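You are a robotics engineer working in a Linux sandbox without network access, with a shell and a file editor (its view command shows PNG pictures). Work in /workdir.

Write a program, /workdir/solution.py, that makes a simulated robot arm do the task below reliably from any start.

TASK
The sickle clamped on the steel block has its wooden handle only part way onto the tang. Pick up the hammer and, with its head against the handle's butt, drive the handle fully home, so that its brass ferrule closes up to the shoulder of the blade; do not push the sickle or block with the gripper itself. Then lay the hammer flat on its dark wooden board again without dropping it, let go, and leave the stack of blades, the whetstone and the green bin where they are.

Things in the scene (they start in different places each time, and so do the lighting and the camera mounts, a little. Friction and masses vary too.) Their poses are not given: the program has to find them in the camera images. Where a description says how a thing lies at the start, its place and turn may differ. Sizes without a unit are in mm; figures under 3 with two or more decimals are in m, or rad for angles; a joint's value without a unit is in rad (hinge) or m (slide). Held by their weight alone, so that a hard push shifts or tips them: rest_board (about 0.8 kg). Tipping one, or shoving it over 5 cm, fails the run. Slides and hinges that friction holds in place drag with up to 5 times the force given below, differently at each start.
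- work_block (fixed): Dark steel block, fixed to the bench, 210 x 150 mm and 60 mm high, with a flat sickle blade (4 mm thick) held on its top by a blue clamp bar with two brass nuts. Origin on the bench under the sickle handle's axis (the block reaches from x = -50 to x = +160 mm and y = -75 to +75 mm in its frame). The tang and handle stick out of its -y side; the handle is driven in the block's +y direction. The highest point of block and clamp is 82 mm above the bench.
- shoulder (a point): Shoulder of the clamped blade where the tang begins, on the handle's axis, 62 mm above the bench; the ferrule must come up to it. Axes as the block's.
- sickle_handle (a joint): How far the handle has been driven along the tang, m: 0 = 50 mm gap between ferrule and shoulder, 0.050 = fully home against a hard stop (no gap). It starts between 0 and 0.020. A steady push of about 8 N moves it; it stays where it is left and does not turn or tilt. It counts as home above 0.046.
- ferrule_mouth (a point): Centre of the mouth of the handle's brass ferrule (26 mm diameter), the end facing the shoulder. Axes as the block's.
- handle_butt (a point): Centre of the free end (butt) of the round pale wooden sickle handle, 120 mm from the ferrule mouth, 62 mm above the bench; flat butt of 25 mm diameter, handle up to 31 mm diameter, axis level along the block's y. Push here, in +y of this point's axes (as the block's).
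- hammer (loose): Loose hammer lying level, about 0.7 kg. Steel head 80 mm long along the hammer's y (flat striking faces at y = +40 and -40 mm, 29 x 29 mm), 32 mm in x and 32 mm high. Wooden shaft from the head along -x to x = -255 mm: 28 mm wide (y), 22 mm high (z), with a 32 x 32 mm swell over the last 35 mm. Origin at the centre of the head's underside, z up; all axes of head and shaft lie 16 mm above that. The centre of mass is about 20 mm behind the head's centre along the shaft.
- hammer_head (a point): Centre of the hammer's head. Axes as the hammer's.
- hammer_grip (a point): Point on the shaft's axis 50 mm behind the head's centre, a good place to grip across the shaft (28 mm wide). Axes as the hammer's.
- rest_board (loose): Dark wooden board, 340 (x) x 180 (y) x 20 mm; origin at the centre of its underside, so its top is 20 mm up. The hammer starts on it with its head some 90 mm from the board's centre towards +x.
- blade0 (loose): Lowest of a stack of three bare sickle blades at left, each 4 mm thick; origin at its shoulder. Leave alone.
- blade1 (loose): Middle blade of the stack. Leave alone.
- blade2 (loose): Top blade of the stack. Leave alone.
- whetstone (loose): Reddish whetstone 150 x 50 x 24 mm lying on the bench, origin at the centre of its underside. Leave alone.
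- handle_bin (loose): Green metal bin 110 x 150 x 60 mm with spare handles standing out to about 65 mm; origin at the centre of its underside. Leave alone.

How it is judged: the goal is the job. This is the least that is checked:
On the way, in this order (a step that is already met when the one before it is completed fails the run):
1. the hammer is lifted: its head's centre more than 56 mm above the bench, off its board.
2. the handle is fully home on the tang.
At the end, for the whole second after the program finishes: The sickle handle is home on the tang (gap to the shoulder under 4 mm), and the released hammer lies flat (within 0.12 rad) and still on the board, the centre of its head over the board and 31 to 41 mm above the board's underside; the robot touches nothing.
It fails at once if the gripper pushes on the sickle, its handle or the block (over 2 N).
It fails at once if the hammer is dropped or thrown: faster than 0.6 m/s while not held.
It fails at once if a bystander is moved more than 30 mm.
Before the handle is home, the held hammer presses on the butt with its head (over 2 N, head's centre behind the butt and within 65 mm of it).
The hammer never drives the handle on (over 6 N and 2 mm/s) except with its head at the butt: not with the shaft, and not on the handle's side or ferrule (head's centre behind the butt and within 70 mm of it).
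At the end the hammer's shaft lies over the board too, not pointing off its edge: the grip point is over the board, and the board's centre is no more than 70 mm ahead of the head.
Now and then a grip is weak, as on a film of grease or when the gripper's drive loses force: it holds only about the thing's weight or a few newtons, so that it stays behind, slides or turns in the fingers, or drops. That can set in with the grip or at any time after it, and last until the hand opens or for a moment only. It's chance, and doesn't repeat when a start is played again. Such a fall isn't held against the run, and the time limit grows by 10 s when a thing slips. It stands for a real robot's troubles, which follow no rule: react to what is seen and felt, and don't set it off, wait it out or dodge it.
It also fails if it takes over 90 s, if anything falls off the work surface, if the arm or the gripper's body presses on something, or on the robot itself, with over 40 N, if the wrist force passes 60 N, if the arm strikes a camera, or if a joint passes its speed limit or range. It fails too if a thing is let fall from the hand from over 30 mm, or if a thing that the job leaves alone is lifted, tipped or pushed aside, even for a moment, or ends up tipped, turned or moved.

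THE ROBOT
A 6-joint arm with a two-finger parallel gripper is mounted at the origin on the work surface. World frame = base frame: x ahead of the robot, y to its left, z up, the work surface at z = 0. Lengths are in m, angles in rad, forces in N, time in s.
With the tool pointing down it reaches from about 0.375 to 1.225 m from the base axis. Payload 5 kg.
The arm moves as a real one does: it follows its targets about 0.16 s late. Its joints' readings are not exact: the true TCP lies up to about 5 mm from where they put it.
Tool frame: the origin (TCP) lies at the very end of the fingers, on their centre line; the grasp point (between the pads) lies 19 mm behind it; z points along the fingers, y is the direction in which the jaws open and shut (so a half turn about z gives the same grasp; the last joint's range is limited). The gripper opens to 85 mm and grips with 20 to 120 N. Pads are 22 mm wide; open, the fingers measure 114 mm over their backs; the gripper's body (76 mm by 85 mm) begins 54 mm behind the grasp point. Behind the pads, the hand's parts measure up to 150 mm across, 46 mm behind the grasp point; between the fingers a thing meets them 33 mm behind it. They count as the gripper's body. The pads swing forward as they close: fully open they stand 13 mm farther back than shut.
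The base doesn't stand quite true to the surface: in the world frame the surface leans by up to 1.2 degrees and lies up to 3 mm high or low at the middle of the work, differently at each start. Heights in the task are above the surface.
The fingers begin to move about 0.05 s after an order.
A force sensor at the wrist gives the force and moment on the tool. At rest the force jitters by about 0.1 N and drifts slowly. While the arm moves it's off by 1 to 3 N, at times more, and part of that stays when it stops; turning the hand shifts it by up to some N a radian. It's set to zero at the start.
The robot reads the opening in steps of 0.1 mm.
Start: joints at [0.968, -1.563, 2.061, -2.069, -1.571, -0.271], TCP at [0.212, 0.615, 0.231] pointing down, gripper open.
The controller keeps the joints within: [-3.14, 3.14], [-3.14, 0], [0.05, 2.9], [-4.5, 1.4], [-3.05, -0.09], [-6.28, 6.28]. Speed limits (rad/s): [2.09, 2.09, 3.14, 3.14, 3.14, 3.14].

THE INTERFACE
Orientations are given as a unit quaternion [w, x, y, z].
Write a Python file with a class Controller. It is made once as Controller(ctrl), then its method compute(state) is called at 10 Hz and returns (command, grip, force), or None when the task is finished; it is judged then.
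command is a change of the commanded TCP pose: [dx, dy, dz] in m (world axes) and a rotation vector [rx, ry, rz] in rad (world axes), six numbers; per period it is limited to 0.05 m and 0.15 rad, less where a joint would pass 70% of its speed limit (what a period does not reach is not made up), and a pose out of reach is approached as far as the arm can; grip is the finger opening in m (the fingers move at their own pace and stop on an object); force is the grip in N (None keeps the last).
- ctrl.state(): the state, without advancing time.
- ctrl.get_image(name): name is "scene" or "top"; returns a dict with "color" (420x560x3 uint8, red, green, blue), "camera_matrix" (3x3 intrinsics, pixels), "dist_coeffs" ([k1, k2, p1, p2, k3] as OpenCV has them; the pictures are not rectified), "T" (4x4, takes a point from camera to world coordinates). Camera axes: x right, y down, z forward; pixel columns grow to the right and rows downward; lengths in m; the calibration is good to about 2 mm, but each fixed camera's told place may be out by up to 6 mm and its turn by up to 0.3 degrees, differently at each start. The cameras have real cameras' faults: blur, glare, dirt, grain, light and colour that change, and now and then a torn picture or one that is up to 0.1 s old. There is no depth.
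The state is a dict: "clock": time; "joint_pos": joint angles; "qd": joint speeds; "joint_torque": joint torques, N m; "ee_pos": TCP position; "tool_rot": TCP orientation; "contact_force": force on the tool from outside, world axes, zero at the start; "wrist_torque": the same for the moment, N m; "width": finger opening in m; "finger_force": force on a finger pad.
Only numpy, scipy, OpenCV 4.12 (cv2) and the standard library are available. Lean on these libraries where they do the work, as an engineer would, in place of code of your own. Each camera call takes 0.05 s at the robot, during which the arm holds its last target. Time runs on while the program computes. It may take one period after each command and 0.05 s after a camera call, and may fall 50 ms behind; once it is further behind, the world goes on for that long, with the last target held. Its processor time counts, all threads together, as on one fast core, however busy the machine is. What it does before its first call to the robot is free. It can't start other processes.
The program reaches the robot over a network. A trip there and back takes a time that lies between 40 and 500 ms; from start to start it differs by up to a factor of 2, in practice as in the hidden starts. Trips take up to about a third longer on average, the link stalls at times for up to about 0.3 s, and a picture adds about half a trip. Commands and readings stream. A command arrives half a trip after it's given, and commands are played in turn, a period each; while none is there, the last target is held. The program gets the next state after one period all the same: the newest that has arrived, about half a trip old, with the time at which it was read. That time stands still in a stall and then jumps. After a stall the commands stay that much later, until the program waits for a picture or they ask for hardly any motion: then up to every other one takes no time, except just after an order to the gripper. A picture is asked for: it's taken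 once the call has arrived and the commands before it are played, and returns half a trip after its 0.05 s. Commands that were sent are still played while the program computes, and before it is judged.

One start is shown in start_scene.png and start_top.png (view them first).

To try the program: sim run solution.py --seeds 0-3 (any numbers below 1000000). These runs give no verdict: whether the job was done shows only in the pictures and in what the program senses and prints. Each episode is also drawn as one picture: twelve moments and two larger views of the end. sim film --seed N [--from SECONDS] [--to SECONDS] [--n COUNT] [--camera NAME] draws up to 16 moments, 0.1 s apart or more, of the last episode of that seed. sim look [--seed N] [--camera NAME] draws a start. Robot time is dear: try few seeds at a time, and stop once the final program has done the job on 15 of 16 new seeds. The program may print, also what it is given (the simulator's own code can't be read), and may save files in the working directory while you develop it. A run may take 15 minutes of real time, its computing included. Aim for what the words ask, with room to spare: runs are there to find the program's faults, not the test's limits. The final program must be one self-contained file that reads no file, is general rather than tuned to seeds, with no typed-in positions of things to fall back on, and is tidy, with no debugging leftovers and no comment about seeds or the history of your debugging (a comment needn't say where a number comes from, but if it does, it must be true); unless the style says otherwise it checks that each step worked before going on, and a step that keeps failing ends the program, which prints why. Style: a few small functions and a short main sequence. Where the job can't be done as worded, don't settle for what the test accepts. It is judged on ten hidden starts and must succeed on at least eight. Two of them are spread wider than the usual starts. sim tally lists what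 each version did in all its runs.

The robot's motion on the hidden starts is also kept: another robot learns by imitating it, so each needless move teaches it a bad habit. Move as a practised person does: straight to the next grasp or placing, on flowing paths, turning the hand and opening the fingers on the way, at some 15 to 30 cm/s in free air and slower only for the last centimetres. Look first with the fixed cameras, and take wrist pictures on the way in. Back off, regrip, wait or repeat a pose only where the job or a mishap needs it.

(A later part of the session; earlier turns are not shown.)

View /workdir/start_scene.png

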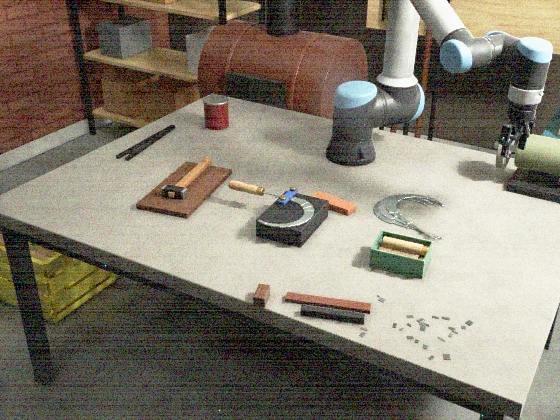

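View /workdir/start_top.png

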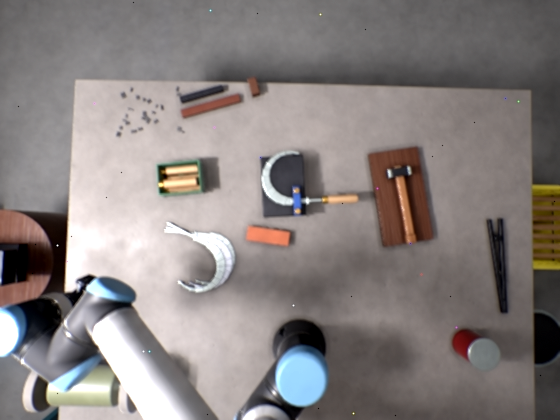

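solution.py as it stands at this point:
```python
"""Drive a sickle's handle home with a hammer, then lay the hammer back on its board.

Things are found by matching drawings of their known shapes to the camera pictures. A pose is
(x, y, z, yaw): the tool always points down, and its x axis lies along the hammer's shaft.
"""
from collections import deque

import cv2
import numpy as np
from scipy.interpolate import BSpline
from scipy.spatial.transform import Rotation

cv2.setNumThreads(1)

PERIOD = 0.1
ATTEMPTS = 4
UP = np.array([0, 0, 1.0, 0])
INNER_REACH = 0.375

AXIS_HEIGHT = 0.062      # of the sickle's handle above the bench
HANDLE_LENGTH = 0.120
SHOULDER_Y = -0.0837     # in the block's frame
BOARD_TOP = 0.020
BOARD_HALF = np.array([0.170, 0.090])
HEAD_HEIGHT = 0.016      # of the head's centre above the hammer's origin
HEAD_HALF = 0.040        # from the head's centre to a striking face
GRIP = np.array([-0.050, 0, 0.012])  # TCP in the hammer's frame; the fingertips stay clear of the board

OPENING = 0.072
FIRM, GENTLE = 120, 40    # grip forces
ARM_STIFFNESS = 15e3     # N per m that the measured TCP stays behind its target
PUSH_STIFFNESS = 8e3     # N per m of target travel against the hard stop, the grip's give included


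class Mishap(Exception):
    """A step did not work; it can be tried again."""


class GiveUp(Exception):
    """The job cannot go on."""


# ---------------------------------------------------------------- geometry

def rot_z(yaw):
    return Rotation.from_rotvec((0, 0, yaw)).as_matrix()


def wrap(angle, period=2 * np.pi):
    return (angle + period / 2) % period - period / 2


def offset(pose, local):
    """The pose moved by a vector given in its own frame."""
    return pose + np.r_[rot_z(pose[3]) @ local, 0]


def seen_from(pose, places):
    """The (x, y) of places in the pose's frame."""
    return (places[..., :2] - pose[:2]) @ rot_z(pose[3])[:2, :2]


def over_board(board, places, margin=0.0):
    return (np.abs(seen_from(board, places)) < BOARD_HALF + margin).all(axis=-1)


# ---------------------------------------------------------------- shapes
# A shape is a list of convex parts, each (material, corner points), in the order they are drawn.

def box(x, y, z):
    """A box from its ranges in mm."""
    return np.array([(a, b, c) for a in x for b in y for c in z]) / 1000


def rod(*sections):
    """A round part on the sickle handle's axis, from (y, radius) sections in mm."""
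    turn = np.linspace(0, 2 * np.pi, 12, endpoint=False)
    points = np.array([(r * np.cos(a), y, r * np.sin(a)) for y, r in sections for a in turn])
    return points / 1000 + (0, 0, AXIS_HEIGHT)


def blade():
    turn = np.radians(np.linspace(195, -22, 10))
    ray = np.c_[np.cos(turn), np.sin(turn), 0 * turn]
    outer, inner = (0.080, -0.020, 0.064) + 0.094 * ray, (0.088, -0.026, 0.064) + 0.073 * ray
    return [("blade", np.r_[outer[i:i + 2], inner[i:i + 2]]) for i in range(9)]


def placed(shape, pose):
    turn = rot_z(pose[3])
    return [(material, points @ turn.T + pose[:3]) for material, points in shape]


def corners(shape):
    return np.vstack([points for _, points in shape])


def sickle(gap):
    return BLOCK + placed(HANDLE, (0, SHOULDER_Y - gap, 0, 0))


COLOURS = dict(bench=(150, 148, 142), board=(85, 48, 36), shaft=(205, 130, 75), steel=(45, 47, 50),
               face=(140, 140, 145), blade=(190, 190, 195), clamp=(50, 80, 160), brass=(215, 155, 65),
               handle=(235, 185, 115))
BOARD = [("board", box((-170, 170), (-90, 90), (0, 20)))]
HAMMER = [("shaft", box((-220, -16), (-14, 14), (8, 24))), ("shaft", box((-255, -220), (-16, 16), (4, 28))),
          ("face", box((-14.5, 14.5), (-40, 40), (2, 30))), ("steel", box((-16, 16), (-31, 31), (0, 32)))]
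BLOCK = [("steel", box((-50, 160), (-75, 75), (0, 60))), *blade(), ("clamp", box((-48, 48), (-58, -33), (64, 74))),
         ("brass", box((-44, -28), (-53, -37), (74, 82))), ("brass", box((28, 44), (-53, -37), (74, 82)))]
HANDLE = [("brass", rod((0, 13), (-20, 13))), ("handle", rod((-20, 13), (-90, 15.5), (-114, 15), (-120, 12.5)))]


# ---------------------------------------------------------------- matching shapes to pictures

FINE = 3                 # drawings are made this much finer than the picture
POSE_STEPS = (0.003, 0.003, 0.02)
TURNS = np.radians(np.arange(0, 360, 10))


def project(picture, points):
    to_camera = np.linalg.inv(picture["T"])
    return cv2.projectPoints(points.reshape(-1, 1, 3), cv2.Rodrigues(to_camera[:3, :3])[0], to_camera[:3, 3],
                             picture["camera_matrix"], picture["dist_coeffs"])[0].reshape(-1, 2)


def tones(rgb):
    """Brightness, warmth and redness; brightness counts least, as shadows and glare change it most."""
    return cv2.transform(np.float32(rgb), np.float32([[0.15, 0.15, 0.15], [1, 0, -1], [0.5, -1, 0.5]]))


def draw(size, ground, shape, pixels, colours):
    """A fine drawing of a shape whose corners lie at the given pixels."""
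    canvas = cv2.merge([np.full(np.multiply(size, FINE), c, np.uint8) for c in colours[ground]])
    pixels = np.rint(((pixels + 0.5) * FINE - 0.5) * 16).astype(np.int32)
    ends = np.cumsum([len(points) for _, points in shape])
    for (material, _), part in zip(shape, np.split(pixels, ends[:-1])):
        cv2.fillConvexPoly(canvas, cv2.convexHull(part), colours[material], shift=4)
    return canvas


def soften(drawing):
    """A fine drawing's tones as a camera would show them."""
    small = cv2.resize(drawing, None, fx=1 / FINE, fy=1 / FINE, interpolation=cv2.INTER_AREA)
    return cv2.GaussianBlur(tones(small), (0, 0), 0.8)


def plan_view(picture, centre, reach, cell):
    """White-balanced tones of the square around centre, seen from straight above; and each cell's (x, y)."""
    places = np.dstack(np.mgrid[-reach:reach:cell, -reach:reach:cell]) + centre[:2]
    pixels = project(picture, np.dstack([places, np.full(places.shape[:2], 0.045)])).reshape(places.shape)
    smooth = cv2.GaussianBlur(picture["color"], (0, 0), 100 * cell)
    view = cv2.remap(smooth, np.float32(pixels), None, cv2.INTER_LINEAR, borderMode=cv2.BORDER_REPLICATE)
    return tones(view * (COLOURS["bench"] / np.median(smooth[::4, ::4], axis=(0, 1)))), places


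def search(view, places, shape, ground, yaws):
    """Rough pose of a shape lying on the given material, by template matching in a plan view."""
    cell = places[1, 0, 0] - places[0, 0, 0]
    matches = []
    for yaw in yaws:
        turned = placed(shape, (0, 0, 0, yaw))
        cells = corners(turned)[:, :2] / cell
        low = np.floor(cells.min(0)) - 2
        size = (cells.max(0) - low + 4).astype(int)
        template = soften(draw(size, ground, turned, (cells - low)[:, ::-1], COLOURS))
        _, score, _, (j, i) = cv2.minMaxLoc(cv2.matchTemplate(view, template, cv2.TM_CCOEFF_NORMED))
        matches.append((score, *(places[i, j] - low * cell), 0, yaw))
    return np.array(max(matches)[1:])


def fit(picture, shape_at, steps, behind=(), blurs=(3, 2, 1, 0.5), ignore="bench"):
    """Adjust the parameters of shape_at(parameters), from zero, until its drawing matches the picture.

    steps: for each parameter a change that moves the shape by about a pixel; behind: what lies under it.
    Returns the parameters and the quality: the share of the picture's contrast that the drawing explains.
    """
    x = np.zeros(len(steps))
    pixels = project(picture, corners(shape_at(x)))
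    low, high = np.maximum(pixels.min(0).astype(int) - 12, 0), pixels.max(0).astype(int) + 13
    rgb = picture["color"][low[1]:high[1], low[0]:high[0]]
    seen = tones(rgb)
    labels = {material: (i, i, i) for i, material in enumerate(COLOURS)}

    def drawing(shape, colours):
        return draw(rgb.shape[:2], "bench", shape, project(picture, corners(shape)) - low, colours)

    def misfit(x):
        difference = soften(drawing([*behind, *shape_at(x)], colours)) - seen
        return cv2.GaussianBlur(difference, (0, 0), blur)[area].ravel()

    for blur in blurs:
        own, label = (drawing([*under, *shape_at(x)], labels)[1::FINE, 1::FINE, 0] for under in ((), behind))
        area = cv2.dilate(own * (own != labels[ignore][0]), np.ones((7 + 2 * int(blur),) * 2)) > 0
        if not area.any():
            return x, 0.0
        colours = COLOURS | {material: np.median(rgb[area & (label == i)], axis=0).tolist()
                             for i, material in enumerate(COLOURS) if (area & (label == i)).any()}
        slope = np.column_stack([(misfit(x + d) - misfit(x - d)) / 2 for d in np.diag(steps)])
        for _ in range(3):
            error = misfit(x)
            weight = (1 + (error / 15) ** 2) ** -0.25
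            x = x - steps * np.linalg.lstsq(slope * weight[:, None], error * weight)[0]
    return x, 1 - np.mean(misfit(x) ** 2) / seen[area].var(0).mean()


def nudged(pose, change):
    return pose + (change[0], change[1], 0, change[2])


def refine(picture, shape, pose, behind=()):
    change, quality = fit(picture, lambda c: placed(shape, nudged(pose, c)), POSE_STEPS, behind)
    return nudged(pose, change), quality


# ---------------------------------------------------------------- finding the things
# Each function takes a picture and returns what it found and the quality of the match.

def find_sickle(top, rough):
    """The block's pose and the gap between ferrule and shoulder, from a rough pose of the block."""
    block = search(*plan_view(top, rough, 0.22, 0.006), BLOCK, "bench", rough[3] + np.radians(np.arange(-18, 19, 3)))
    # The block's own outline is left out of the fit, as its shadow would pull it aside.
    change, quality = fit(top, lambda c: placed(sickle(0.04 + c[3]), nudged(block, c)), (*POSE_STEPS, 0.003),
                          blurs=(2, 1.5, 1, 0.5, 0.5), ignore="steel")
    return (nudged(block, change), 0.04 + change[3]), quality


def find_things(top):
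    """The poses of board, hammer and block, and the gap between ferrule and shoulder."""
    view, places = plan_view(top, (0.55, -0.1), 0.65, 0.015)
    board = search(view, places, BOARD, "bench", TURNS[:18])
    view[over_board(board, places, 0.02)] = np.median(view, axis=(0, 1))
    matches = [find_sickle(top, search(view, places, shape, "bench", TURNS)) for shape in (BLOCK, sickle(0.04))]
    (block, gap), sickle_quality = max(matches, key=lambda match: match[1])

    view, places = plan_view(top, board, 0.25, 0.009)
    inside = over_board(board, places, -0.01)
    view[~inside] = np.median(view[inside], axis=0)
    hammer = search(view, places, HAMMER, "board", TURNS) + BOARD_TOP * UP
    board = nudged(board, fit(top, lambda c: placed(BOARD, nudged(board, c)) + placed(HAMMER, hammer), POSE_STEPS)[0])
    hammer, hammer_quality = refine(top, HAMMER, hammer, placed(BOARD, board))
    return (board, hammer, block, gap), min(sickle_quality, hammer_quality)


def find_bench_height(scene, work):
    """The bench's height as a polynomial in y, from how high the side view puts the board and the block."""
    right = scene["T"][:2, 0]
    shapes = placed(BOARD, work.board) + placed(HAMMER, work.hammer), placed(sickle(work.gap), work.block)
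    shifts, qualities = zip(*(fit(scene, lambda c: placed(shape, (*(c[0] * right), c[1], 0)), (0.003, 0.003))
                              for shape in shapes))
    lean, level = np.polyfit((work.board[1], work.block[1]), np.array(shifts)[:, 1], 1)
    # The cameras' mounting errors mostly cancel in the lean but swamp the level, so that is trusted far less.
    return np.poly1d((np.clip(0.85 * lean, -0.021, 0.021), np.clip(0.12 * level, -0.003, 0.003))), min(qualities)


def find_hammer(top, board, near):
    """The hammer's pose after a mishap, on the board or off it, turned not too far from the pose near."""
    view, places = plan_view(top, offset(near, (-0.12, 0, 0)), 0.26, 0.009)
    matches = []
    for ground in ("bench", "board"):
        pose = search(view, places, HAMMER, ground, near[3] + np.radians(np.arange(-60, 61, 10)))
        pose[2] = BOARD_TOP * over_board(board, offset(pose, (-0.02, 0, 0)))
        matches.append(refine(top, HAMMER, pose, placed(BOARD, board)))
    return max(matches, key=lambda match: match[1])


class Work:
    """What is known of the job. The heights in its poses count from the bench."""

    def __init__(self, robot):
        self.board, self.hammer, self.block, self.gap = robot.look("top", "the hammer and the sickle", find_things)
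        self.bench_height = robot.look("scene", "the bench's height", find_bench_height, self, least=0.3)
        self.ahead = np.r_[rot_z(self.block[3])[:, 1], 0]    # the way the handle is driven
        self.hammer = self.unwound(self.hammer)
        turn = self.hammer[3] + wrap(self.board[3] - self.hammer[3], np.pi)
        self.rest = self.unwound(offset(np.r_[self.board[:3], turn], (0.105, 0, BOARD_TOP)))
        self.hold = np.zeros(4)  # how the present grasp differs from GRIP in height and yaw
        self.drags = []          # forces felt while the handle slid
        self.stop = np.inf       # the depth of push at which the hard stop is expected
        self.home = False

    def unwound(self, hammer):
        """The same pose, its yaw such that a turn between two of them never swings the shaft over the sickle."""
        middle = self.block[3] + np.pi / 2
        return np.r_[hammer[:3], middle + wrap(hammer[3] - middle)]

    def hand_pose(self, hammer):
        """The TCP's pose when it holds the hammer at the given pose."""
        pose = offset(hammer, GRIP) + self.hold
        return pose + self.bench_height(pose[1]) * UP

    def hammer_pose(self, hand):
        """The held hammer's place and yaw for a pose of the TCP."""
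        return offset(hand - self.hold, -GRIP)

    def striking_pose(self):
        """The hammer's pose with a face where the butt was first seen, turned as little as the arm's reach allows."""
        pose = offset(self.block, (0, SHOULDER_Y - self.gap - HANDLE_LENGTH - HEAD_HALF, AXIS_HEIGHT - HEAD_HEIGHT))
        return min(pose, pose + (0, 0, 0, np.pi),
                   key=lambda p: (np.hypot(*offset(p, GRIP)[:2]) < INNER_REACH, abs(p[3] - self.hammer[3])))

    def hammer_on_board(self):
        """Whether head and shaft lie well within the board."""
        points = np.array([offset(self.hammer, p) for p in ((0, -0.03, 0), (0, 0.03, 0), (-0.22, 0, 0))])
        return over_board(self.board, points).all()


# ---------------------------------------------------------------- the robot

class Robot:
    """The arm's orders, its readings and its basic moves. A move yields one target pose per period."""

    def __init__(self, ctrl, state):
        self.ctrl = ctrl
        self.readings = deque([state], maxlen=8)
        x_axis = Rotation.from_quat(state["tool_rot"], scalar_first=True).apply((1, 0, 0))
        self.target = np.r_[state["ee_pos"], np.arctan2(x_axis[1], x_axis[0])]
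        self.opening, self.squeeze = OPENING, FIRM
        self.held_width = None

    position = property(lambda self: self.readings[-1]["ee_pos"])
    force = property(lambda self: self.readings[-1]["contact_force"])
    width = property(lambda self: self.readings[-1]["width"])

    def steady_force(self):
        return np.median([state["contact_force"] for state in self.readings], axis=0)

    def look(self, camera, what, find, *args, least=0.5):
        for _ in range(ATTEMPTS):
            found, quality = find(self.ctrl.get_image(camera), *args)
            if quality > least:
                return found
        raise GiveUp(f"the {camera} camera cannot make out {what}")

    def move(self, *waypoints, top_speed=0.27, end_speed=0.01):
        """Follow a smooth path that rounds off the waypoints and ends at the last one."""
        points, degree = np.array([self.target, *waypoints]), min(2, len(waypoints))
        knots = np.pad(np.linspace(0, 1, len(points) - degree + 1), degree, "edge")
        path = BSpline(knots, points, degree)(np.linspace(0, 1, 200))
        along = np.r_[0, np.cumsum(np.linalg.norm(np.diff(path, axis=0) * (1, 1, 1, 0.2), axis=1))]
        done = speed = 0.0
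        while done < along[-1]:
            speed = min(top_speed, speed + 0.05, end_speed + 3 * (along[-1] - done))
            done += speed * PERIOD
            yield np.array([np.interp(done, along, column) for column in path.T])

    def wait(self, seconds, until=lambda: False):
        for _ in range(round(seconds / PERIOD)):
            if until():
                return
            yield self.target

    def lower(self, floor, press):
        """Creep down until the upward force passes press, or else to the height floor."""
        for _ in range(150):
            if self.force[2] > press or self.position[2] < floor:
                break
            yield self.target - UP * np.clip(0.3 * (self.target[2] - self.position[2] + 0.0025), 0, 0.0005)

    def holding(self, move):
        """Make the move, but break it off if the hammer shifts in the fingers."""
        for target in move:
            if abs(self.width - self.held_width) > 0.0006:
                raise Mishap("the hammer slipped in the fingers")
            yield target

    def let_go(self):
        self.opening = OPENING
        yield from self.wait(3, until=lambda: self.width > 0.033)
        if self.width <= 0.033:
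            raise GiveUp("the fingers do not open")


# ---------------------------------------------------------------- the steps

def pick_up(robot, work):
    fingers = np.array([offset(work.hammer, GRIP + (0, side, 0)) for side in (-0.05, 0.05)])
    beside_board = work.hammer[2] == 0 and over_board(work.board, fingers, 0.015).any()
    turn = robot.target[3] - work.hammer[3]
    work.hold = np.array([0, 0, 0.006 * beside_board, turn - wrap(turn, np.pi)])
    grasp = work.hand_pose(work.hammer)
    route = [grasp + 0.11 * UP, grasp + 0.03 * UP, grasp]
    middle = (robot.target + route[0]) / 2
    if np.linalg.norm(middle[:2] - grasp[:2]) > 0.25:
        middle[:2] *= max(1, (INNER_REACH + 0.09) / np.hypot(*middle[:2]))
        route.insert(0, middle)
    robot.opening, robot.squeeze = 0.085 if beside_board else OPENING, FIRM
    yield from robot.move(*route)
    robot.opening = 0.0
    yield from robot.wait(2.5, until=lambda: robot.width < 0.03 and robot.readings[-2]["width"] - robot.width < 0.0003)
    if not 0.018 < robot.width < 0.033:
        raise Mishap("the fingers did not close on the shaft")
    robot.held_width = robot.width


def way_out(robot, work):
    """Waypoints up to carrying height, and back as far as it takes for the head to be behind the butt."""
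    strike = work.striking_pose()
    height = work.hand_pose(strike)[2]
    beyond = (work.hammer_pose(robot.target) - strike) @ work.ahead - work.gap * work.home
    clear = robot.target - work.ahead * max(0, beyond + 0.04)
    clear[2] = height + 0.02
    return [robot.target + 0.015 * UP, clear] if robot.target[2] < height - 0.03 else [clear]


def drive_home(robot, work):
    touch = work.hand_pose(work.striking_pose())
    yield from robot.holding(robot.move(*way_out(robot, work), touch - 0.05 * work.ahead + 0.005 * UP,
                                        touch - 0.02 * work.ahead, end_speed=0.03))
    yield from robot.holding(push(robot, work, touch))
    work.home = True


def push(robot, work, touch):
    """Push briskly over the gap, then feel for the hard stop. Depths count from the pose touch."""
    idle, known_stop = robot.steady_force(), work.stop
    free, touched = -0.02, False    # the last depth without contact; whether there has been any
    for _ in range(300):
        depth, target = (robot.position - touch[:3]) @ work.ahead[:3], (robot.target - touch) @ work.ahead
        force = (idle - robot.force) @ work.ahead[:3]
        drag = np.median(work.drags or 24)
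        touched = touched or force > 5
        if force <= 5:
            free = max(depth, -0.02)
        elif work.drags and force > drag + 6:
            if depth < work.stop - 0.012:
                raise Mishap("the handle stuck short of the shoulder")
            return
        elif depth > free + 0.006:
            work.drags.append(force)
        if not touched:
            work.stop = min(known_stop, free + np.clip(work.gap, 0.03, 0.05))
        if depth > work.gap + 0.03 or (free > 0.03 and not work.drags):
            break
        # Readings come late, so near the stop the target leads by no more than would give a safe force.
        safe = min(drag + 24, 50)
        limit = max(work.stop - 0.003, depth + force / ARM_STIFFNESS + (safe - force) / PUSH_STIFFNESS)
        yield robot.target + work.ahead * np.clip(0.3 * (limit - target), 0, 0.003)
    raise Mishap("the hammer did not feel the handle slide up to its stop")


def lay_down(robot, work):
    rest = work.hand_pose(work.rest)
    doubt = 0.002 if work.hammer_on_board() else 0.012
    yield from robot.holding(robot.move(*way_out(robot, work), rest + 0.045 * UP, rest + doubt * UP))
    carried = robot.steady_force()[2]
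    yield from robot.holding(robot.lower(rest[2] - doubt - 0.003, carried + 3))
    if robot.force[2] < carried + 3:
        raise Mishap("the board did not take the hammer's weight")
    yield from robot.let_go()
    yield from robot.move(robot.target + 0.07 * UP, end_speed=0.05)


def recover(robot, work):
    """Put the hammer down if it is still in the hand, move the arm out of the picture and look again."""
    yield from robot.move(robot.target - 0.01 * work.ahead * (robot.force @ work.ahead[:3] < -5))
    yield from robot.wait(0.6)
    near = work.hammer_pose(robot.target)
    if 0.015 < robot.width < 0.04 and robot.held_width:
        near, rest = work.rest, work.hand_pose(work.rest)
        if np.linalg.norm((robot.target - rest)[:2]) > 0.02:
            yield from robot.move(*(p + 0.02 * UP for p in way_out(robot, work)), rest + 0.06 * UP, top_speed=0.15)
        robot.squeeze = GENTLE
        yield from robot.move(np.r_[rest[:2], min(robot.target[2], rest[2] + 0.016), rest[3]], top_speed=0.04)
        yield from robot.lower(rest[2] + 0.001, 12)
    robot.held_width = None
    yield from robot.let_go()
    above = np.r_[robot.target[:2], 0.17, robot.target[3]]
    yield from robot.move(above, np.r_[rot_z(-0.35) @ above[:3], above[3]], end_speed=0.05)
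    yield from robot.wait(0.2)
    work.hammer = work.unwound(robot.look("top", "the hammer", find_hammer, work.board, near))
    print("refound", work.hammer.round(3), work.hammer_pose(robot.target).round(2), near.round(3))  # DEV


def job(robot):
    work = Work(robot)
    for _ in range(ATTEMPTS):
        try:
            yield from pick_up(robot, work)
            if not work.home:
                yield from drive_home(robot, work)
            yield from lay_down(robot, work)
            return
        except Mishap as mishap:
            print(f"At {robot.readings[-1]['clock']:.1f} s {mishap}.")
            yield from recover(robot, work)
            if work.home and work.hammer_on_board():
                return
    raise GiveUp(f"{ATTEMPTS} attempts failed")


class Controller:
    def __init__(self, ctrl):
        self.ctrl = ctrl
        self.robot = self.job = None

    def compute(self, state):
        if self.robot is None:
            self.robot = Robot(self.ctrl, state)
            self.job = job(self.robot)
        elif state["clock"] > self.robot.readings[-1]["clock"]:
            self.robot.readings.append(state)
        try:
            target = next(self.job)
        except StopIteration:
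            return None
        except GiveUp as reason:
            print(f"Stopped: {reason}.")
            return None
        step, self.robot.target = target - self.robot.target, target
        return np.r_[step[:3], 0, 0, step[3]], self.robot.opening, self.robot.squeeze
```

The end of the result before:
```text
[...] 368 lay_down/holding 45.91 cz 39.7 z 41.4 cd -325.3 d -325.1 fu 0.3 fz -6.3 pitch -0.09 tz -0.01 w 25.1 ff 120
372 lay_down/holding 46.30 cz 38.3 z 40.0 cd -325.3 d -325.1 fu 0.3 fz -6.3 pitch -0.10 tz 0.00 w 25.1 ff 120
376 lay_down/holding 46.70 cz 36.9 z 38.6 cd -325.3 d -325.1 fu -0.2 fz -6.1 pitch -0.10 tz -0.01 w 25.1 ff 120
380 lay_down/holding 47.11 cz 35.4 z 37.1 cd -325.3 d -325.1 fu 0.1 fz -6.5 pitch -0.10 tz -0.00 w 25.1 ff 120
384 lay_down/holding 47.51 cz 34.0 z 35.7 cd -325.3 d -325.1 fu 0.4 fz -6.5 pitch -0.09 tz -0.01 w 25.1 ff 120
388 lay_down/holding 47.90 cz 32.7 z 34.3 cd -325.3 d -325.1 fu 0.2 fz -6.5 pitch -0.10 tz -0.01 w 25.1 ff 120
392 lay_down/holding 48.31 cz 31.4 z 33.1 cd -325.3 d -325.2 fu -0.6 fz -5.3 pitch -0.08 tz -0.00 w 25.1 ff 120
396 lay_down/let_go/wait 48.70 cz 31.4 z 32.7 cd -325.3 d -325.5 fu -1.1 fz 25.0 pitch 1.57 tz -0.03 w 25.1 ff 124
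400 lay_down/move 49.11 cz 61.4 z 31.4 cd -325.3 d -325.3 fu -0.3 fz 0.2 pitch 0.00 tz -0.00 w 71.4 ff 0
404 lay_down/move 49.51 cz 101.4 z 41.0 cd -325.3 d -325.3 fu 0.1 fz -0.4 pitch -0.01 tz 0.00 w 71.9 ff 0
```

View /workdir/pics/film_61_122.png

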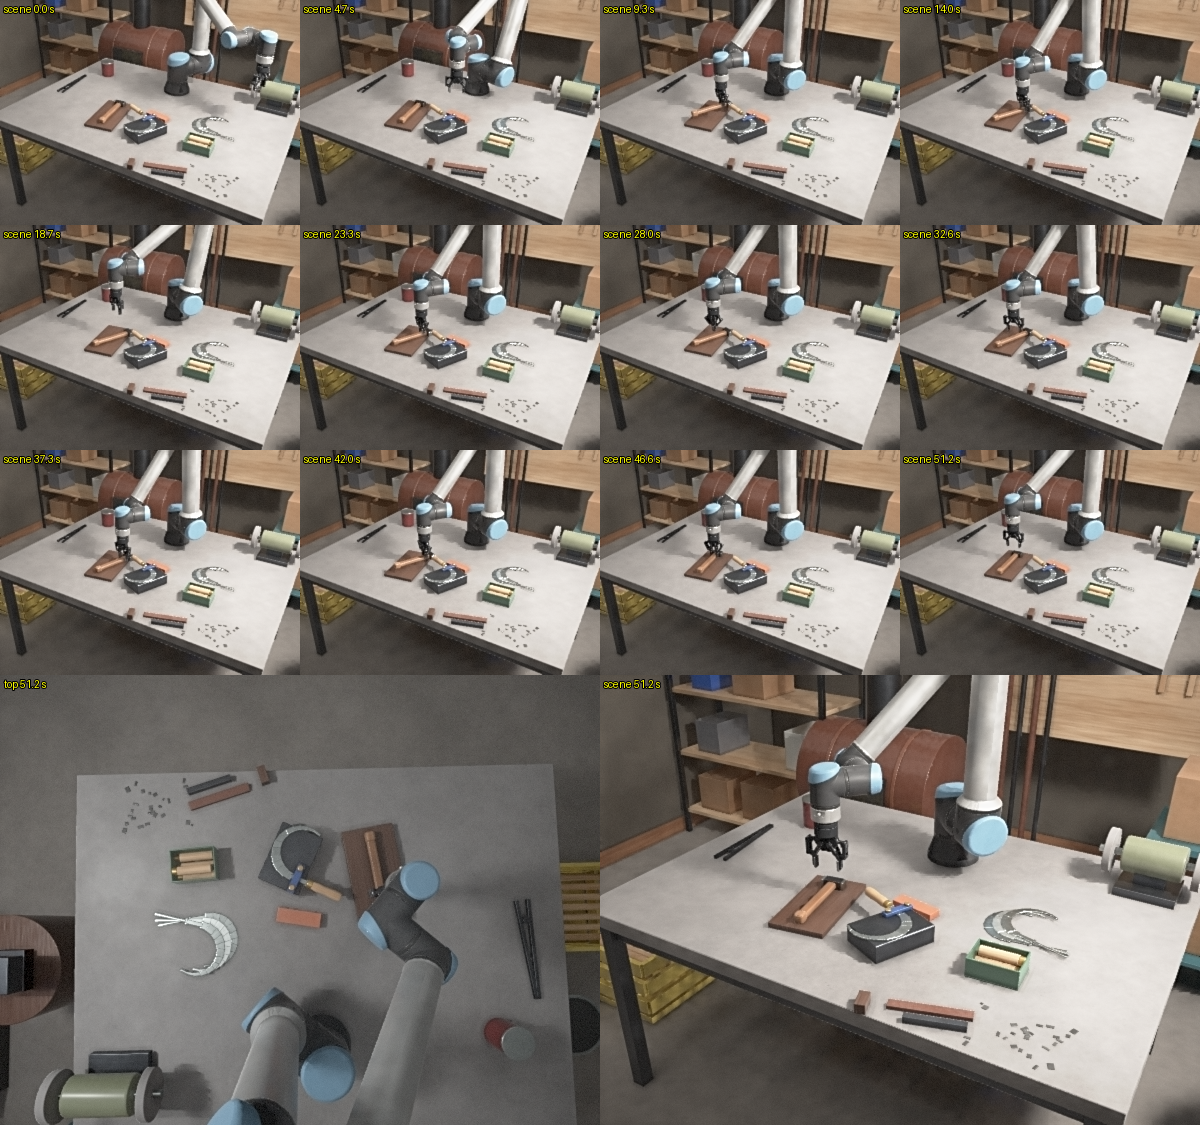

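```bash
cd /workdir; python3 - <<'E'
import pickle,glob,numpy as np
for f in sorted(glob.glob('logs/s*')):
    log=pickle.load(open(f,'rb'))[0]
    w=[l[2]['width']*1e3 for l in log if 'holding' in l[0]]
    if w and not any('recover' in l[0] for l in log): print(f[5:-4],'%.1f %+.2f %+.2f'%(w[0],min(w)-w[0],max(w)-w[0]),end=' | ')
t=open('solution.py').read()
def sub(a,b,new):
    global t
    i=t.index(a);j=t.index(b,i);t=t[:i]+new+t[j:]
def rep(a,b):
    global t
    assert a in t,a
    t=t.replace(a,b)
rep('FIRM, GENTLE = 120, 40    # grip forces\n','GRIP_FORCE = 120\n')
rep('self.robot.opening, self.robot.squeeze','self.robot.opening, GRIP_FORCE')
rep('self.opening, self.squeeze = OPENING, FIRM','self.opening = OPENING')
rep('robot.opening, robot.squeeze = 0.085 if beside_board else OPENING, FIRM','robot.opening = 0.085 if beside_board else OPENING')
rep('''        pose[2] = BOARD_TOP * over_board(board, offset(pose, (-0.02, 0, 0)))
''','''        pose[2] = BOARD_TOP * any(over_board(board, offset(pose, point)) for point in ((-0.02, 0, 0), GRIP))
''')
sub('    def lower(','    def holding(','''    def lower(self, floor, press):
        """Creep down until the upward force passes press, or else to the height floor."""
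        for _ in range(200):
            height = self.position[2] - floor
            if self.force[2] > press or height < 0:
                break
            lead = np.clip(0.2 * height, 0.0025, 0.006)    # bounds the force while the readings are late
            yield self.target - UP * np.clip(0.3 * (self.target[2] - self.position[2] + lead), 0, 0.2 * lead)

''')
rep('''    doubt = 0.002 if work.hammer_on_board() else 0.012
''','''    # Only a hammer picked flat off the board tells the board's height, and the bench may lean between the two places.
    flat = over_board(work.board, work.hammer, -0.015)
    doubt = 0.001 + 0.021 * np.hypot(*(work.rest - work.hammer)[:2]) if flat else 0.022
''')
rep("robot.lower(rest[2] - doubt - 0.003, carried + 3)","robot.lower(rest[2] - 0.008, carried + 3)")
sub('def recover(','def job(','''def put_down_askew(robot, work):
    """Set down a hammer that hangs anyhow in the fingers: where it was picked up if that is near, else on the board."""
    spot = work.hand_pose(work.hammer)
    if np.hypot(*(robot.target - spot)[:2]) > 0.02:
        spot = work.hand_pose(work.rest)
    if np.hypot(*(robot.target - spot)[:2]) > 0.02:
        yield from robot.move(*(point + 0.02 * UP for point in way_out(robot, work)), spot + 0.06 * UP,
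                              spot + 0.045 * UP, top_speed=0.15)
    yield from robot.lower(spot[2] + 0.001, press=2)


def recover(robot, work):
    """Get the hammer out of the hand, move the arm out of the picture and look for the hammer again."""
    yield from robot.wait(0.5)
    if robot.held_width:
        yield from takewhile(lambda _: robot.width > 0.015, put_down_askew(robot, work))
    near = work.hammer_pose(np.r_[robot.position, robot.target[3]])
    yield from robot.let_go()
    above = np.r_[robot.target[:2], 0.17, robot.target[3]]
    yield from robot.move(above, np.r_[rot_z(-0.35) @ above[:3], above[3]], end_speed=0.05)
    work.hammer = work.unwound(robot.look("top", "the hammer", find_hammer, work.board, near))
    print("refound", work.hammer.round(3), near.round(3))  # DEV


''')
rep('''        self.opening = OPENING
        yield from self.wait(3''','''        self.opening, self.held_width = OPENING, None
        yield from self.wait(3''')
rep('from collections import deque\n','from collections import deque\nfrom itertools import takewhile\n')
open('solution.py','w').write(t)
E
sed -n '/^class Work/,$p' solution.py
```

```text
s0 25.0 -0.13 +0.00 | s1 25.1 -0.13 +0.00 | s10 25.0 -0.13 +0.00 | s11 24.7 -0.13 +0.00 | s12 25.5 -0.13 +0.00 | s14 25.5 -0.13 +0.00 | s15 24.7 +0.00 +0.00 | s16 25.5 +0.00 +0.00 | s17 25.0 -0.13 +0.00 | s2 25.1 -0.13 +0.00 | s3 24.8 -0.13 +0.00 | s4 25.1 -0.13 +0.00 | s5 24.6 -0.13 +0.00 | s6 25.0 -0.13 +0.00 | s7 24.8 -0.13 +0.00 | s8 24.8 -0.13 +0.00 | s9 25.0 -0.13 +0.00 | class Work:
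    """What is known of the job. The heights in its poses count from the bench."""

    def __init__(self, robot):
        self.board, self.hammer, self.block, self.gap = robot.look("top", "the hammer and the sickle", find_things)
        self.bench_height = robot.look("scene", "the bench's height", find_bench_height, self, least=0.3)
        self.ahead = np.r_[rot_z(self.block[3])[:, 1], 0]    # the way the handle is driven
        self.hammer = self.unwound(self.hammer)
        turn = self.hammer[3] + wrap(self.board[3] - self.hammer[3], np.pi)
        self.rest = self.unwound(offset(np.r_[self.board[:3], turn], (0.105, 0, BOARD_TOP)))
        self.hold = np.zeros(4)  # how the present grasp differs from GRIP in height and yaw
        self.drags = []          # forces felt while the handle slid
        self.stop = np.inf       # the depth of push at which the hard stop is expected
        self.home = False

    def unwound(self, hammer):
        """The same pose, its yaw such that a turn between two of them never swings the shaft over the sickle."""
        middle = self.block[3] + np.pi / 2
        return np.r_[hammer[:3], middle + wrap(hammer[3] - middle)]

    def hand_pose(self, hammer):
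        """The TCP's pose when it holds the hammer at the given pose."""
        pose = offset(hammer, GRIP) + self.hold
        return pose + self.bench_height(pose[1]) * UP

    def hammer_pose(self, hand):
        """The held hammer's place and yaw for a pose of the TCP."""
        return offset(hand - self.hold, -GRIP)

    def striking_pose(self):
        """The hammer's pose with a face where the butt was first seen, turned as little as the arm's reach allows."""
        pose = offset(self.block, (0, SHOULDER_Y - self.gap - HANDLE_LENGTH - HEAD_HALF, AXIS_HEIGHT - HEAD_HEIGHT))
        return min(pose, pose + (0, 0, 0, np.pi),
                   key=lambda p: (np.hypot(*offset(p, GRIP)[:2]) < INNER_REACH, abs(p[3] - self.hammer[3])))

    def hammer_on_board(self):
        """Whether head and shaft lie well within the board."""
        points = np.array([offset(self.hammer, p) for p in ((0, -0.03, 0), (0, 0.03, 0), (-0.22, 0, 0))])
        return over_board(self.board, points).all()


# ---------------------------------------------------------------- the robot

class Robot:
    """The arm's orders, its readings and its basic moves. A move yields one target pose per period."""

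    def __init__(self, ctrl, state):
        self.ctrl = ctrl
        self.readings = deque([state], maxlen=8)
        x_axis = Rotation.from_quat(state["tool_rot"], scalar_first=True).apply((1, 0, 0))
        self.target = np.r_[state["ee_pos"], np.arctan2(x_axis[1], x_axis[0])]
        self.opening = OPENING
        self.held_width = None

    position = property(lambda self: self.readings[-1]["ee_pos"])
    force = property(lambda self: self.readings[-1]["contact_force"])
    width = property(lambda self: self.readings[-1]["width"])

    def steady_force(self):
        return np.median([state["contact_force"] for state in self.readings], axis=0)

    def look(self, camera, what, find, *args, least=0.5):
        for _ in range(ATTEMPTS):
            found, quality = find(self.ctrl.get_image(camera), *args)
            if quality > least:
                return found
        raise GiveUp(f"the {camera} camera cannot make out {what}")

    def move(self, *waypoints, top_speed=0.27, end_speed=0.01):
        """Follow a smooth path that rounds off the waypoints and ends at the last one."""
        points, degree = np.array([self.target, *waypoints]), min(2, len(waypoints))
        knots = np.pad(np.linspace(0, 1, len(points) - degree + 1), degree, "edge")
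        path = BSpline(knots, points, degree)(np.linspace(0, 1, 200))
        along = np.r_[0, np.cumsum(np.linalg.norm(np.diff(path, axis=0) * (1, 1, 1, 0.2), axis=1))]
        done = speed = 0.0
        while done < along[-1]:
            speed = min(top_speed, speed + 0.05, end_speed + 3 * (along[-1] - done))
            done += speed * PERIOD
            yield np.array([np.interp(done, along, column) for column in path.T])

    def wait(self, seconds, until=lambda: False):
        for _ in range(round(seconds / PERIOD)):
            if until():
                return
            yield self.target

    def lower(self, floor, press):
        """Creep down until the upward force passes press, or else to the height floor."""
        for _ in range(200):
            height = self.position[2] - floor
            if self.force[2] > press or height < 0:
                break
            lead = np.clip(0.2 * height, 0.0025, 0.006)    # bounds the force while the readings are late
            yield self.target - UP * np.clip(0.3 * (self.target[2] - self.position[2] + lead), 0, 0.2 * lead)

    def holding(self, move):
        """Make the move, but break it off if the hammer shifts in the fingers."""
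        for target in move:
            if abs(self.width - self.held_width) > 0.0006:
                raise Mishap("the hammer slipped in the fingers")
            yield target

    def let_go(self):
        self.opening, self.held_width = OPENING, None
        yield from self.wait(3, until=lambda: self.width > 0.033)
        if self.width <= 0.033:
            raise GiveUp("the fingers do not open")


# ---------------------------------------------------------------- the steps

def pick_up(robot, work):
    fingers = np.array([offset(work.hammer, GRIP + (0, side, 0)) for side in (-0.05, 0.05)])
    beside_board = work.hammer[2] == 0 and over_board(work.board, fingers, 0.015).any()
    turn = robot.target[3] - work.hammer[3]
    work.hold = np.array([0, 0, 0.006 * beside_board, turn - wrap(turn, np.pi)])
    grasp = work.hand_pose(work.hammer)
    route = [grasp + 0.11 * UP, grasp + 0.03 * UP, grasp]
    middle = (robot.target + route[0]) / 2
    if np.linalg.norm(middle[:2] - grasp[:2]) > 0.25:
        middle[:2] *= max(1, (INNER_REACH + 0.09) / np.hypot(*middle[:2]))
        route.insert(0, middle)
    robot.opening = 0.085 if beside_board else OPENING
    yield from robot.move(*route)
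    robot.opening = 0.0
    yield from robot.wait(2.5, until=lambda: robot.width < 0.03 and robot.readings[-2]["width"] - robot.width < 0.0003)
    if not 0.018 < robot.width < 0.033:
        raise Mishap("the fingers did not close on the shaft")
    robot.held_width = robot.width


def way_out(robot, work):
    """Waypoints up to carrying height, and back as far as it takes for the head to be behind the butt."""
    strike = work.striking_pose()
    height = work.hand_pose(strike)[2]
    beyond = (work.hammer_pose(robot.target) - strike) @ work.ahead - work.gap * work.home
    clear = robot.target - work.ahead * max(0, beyond + 0.04)
    clear[2] = height + 0.02
    return [robot.target + 0.015 * UP, clear] if robot.target[2] < height - 0.03 else [clear]


def drive_home(robot, work):
    touch = work.hand_pose(work.striking_pose())
    yield from robot.holding(robot.move(*way_out(robot, work), touch - 0.05 * work.ahead + 0.005 * UP,
                                        touch - 0.02 * work.ahead, end_speed=0.03))
    yield from robot.holding(push(robot, work, touch))
    work.home = True


def push(robot, work, touch):
    """Push briskly over the gap, then feel for the hard stop. Depths count from the pose touch."""
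    idle, known_stop = robot.steady_force(), work.stop
    free, touched = -0.02, False    # the last depth without contact; whether there has been any
    for _ in range(300):
        depth, target = (robot.position - touch[:3]) @ work.ahead[:3], (robot.target - touch) @ work.ahead
        force = (idle - robot.force) @ work.ahead[:3]
        drag = np.median(work.drags or 24)
        touched = touched or force > 5
        if force <= 5:
            free = max(depth, -0.02)
        elif work.drags and force > drag + 6:
            if depth < work.stop - 0.012:
                raise Mishap("the handle stuck short of the shoulder")
            return
        elif depth > free + 0.006:
            work.drags.append(force)
        if not touched:
            work.stop = min(known_stop, free + np.clip(work.gap, 0.03, 0.05))
        if depth > work.gap + 0.03 or (free > 0.03 and not work.drags):
            break
        # Readings come late, so near the stop the target leads by no more than would give a safe force.
        safe = min(drag + 24, 50)
        limit = max(work.stop - 0.003, depth + force / ARM_STIFFNESS + (safe - force) / PUSH_STIFFNESS)
        yield robot.target + work.ahead * np.clip(0.3 * (limit - target), 0, 0.003)
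    raise Mishap("the hammer did not feel the handle slide up to its stop")


def lay_down(robot, work):
    rest = work.hand_pose(work.rest)
    # Only a hammer picked flat off the board tells the board's height, and the bench may lean between the two places.
    flat = over_board(work.board, work.hammer, -0.015)
    doubt = 0.001 + 0.021 * np.hypot(*(work.rest - work.hammer)[:2]) if flat else 0.022
    yield from robot.holding(robot.move(*way_out(robot, work), rest + 0.045 * UP, rest + doubt * UP))
    carried = robot.steady_force()[2]
    yield from robot.holding(robot.lower(rest[2] - 0.008, carried + 3))
    if robot.force[2] < carried + 3:
        raise Mishap("the board did not take the hammer's weight")
    yield from robot.let_go()
    yield from robot.move(robot.target + 0.07 * UP, end_speed=0.05)


def put_down_askew(robot, work):
    """Set down a hammer that hangs anyhow in the fingers: where it was picked up if that is near, else on the board."""
    spot = work.hand_pose(work.hammer)
    if np.hypot(*(robot.target - spot)[:2]) > 0.02:
        spot = work.hand_pose(work.rest)
    if np.hypot(*(robot.target - spot)[:2]) > 0.02:
        yield from robot.move(*(point + 0.02 * UP for point in way_out(robot, work)), spot + 0.06 * UP,
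                              spot + 0.045 * UP, top_speed=0.15)
    yield from robot.lower(spot[2] + 0.001, press=2)


def recover(robot, work):
    """Get the hammer out of the hand, move the arm out of the picture and look for the hammer again."""
    yield from robot.wait(0.5)
    if robot.held_width:
        yield from takewhile(lambda _: robot.width > 0.015, put_down_askew(robot, work))
    near = work.hammer_pose(np.r_[robot.position, robot.target[3]])
    yield from robot.let_go()
    above = np.r_[robot.target[:2], 0.17, robot.target[3]]
    yield from robot.move(above, np.r_[rot_z(-0.35) @ above[:3], above[3]], end_speed=0.05)
    work.hammer = work.unwound(robot.look("top", "the hammer", find_hammer, work.board, near))
    print("refound", work.hammer.round(3), near.round(3))  # DEV


def job(robot):
    work = Work(robot)
    for _ in range(ATTEMPTS):
        try:
            yield from pick_up(robot, work)
            if not work.home:
                yield from drive_home(robot, work)
            yield from lay_down(robot, work)
            return
        except Mishap as mishap:
            print(f"At {robot.readings[-1]['clock']:.1f} s {mishap}.")
            yield from recover(robot, work)
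            if work.home and work.hammer_on_board():
                return
    raise GiveUp(f"{ATTEMPTS} attempts failed")


class Controller:
    def __init__(self, ctrl):
        self.ctrl = ctrl
        self.robot = self.job = None

    def compute(self, state):
        if self.robot is None:
            self.robot = Robot(self.ctrl, state)
            self.job = job(self.robot)
        elif state["clock"] > self.robot.readings[-1]["clock"]:
            self.robot.readings.append(state)
        try:
            target = next(self.job)
        except StopIteration:
            return None
        except GiveUp as reason:
            print(f"Stopped: {reason}.")
            return None
        step, self.robot.target = target - self.robot.target, target
        return np.r_[step[:3], 0, 0, step[3]], self.robot.opening, GRIP_FORCE
```

```bash
cd /workdir; python3 - <<'E'
t=open('solution.py').read()
def sub(a,b,new):
    global t
    i=t.index(a);j=t.index(b,i);t=t[:i]+new+t[j:]
def rep(a,b):
    global t
    assert a in t,a
    t=t.replace(a,b)
rep("> 0.0006:","> 0.00035:")
rep("force > drag + 6:","force > min(drag + 6, 44):")
rep("min(drag + 24, 50)","min(drag + 24, 51)")
rep('''            if self.force[2] > press or height < 0:
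''','''            caught_up = self.position[2] - self.target[2] < 0.008
            if (caught_up and self.force[2] > press) or height < 0:
''')
rep('''        x_axis = Rotation.from_quat(state["tool_rot"], scalar_first=True).apply((1, 0, 0))
        self.target = np.r_[state["ee_pos"], np.arctan2(x_axis[1], x_axis[0])]
''','''        self.target = tool_pose(state)
''')
rep('''class Robot:''','''def tool_pose(state):
    x_axis = Rotation.from_quat(state["tool_rot"], scalar_first=True).apply((1, 0, 0))
    return np.r_[state["ee_pos"], np.arctan2(x_axis[1], x_axis[0])]


class Robot:''')
sub('''    near = work.hammer_pose(np.r_[robot.position''','    work.hammer = work.unwound(robot.look','''    in_hand = [state for state in robot.readings if state["width"] > 0.015]
    last_held = tool_pose(in_hand[-1] if in_hand else robot.readings[0])
    yield from robot.let_go()
    above = np.r_[robot.target[:2], 0.17, robot.target[3]]
    yield from robot.move(above, np.r_[(rot_z(-0.35) @ last_held[:3])[:2], above[2:]], end_speed=0.05)
    near = work.hammer_pose(last_held)
''')
rep('''    for ground in ("bench", "board"):
        pose = search(view, places, HAMMER, ground, near[3] + np.radians(np.arange(-60, 61, 10)))
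''','''    for ground, turns in product(("bench", "board"), np.radians(np.arange(-70, 71, 10)).reshape(3, 5)):
        pose = search(view, places, HAMMER, ground, near[3] + turns)
''')
rep("import takewhile","import product, takewhile")
sub('    def look(','    def move(','''    def look(self, camera, what, find, *args):
        """What find makes of a picture; while the match is poor, the best of a few pictures."""
        matches = []
        for _ in range(ATTEMPTS):
            matches.append(find(self.ctrl.get_image(camera), *args))
            if matches[-1][1] > 0.55:
                break
        found, quality = best(matches)
        if quality < 0.35:
            raise GiveUp(f"the {camera} camera cannot make out {what}")
        return found

''')
rep(", self, least=0.3)",", self)")
rep("(block, gap), sickle_quality = max(matches, key=lambda match: match[1])","(block, gap), sickle_quality = best(matches)")
rep("    return max(matches, key=lambda match: match[1])\n","    return best(matches)\n")
rep('''def find_sickle(''','''def best(matches):
    return max(matches, key=lambda match: match[1])


def find_sickle(''')
open('solution.py','w').write(t)
E
cat > dev/t11.py <<'E'
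import sys;sys.path.insert(0,'.')
from solution import *
import pickle,itertools,types
def sim(drag,ka,kg,delay,err,gaperr,seed):
    rng=np.random.default_rng(seed);gap=.04;butt=err
    w=types.SimpleNamespace(ahead=np.array([0,1.,0,0]),stop=np.inf,gap=gap+gaperr,drags=[])
    st=lambda x,f:dict(ee_pos=np.array([0,x,0]),contact_force=np.array([0,-f+rng.normal(0,.5),0]),tool_rot=[0,1,0,0])
    r=Robot(None,st(-.035,0));r.target=np.array([0,-.02,0,0]);g=push(r,w,np.zeros(4));q=[-.035+.015*i/delay for i in range(delay)];xf=-.037;peak=0;done=None;n=0;kt=1/(1/ka+1/kg)
    while n<400:
        n+=1
        if done is None:
            try: r.target=next(g);q.append(r.target[1])
            except StopIteration: done='ok';m=n
            except Mishap as e: done=str(e);m=n
        if done: q.append(q[-1]-.005)
        if done and n>m+10: break
        xf+=.55*(q.pop(0)-xf)
        butt=min(max(butt,xf-drag/kt),err+gap);f=max(0,(xf-butt)*kt);peak=max(peak,f)
        r.readings.append(st(xf-f/ka,f))
    return done,err+gap-butt,peak,m/10
for drag in(8,12,25,40):
  for ge in(-.01,0,.003,.008):
    R=[sim(drag,ka,kg,d,e,ge,i) for i,(ka,kg,d,e) in enumerate(itertools.product((12.5e3,16e3,22e3),(12e3,20e3),(2,4,7),(-.012,.001,.012)))]
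    print(drag,ge,set(r[0] for r in R),'left %.1f peak %.0f..%.0f time %.1f..%.1f'%(max(r[1] for r in R)*1e3,min(r[2] for r in R),max(r[2] for r in R),min(r[3] for r in R),max(r[3] for r in R)))
for s in(102,104,106,122,13):
    log,pics,w=pickle.load(open(f'logs/s{s}.pkl','rb'))
    for i,n,p in pics[2:]:
        j=max(k for k in range(i) if log[k][0].startswith('recover/let_go'))
        near=offset(log[j][1]-w['hold'],-GRIP)
        print(s,[np.round(x,3) for x in find_hammer(p,w['board'],near)])
E
python3 dev/t11.py
```

```text
8 -0.01 {'ok'} left 0.0 peak 21..36 time 5.3..10.3
8 0 {'ok'} left 0.0 peak 20..37 time 3.7..6.7
8 0.003 {'ok'} left 0.0 peak 19..36 time 3.2..5.6
8 0.008 {'ok'} left 0.0 peak 19..47 time 2.4..3.8
12 -0.01 {'ok'} left 0.0 peak 24..40 time 5.3..10.7
12 0 {'ok'} left 0.0 peak 23..41 time 3.7..7.0
12 0.003 {'ok'} left 0.0 peak 24..41 time 3.2..5.9
12 0.008 {'ok'} left 0.0 peak 24..47 time 2.5..3.9
25 -0.01 {'ok'} left 0.0 peak 37..56 time 5.2..12.1
25 0 {'ok'} left 0.0 peak 37..56 time 3.8..8.0
25 0.003 {'ok'} left 0.0 peak 36..55 time 3.4..7.0
25 0.008 {'ok'} left 0.0 peak 36..56 time 2.7..4.9
40 -0.01 {'the hammer did not feel the handle slide up to its stop', 'ok'} left 1.1 peak 40..60 time 7.5..30.1
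40 0 {'ok'} left 0.0 peak 44..60 time 5.1..19.7
40 0.003 {'ok'} left 0.0 peak 44..59 time 4.4..15.7
40 0.008 {'ok'} left 0.0 peak 44..59 time 3.2..9.2
102 [array([ 0.392, -0.147,  0.   ,  8.851]), np.float32(0.845)]
104 [array([ 0.557, -0.407,  0.02 ,  0.125]), np.float32(0.808)]
104 [array([ 0.584, -0.166,  0.   ,  0.008]), np.float32(0.79)]
104 [array([ 0.529, -0.408,  0.02 ,  0.028]), np.float32(0.811)]
106 [array([ 0.687, -0.13 ,  0.   ,  0.242]), np.float32(0.811)]
122 [array([ 0.458, -0.125,  0.02 ,  8.996]), np.float32(0.785)]
122 [array([ 0.451, -0.133,  0.02 ,  9.13 ]), np.float32(0.867)]
13 [array([ 0.606, -0.374,  0.02 ,  6.068]), np.float32(0.793)]
```

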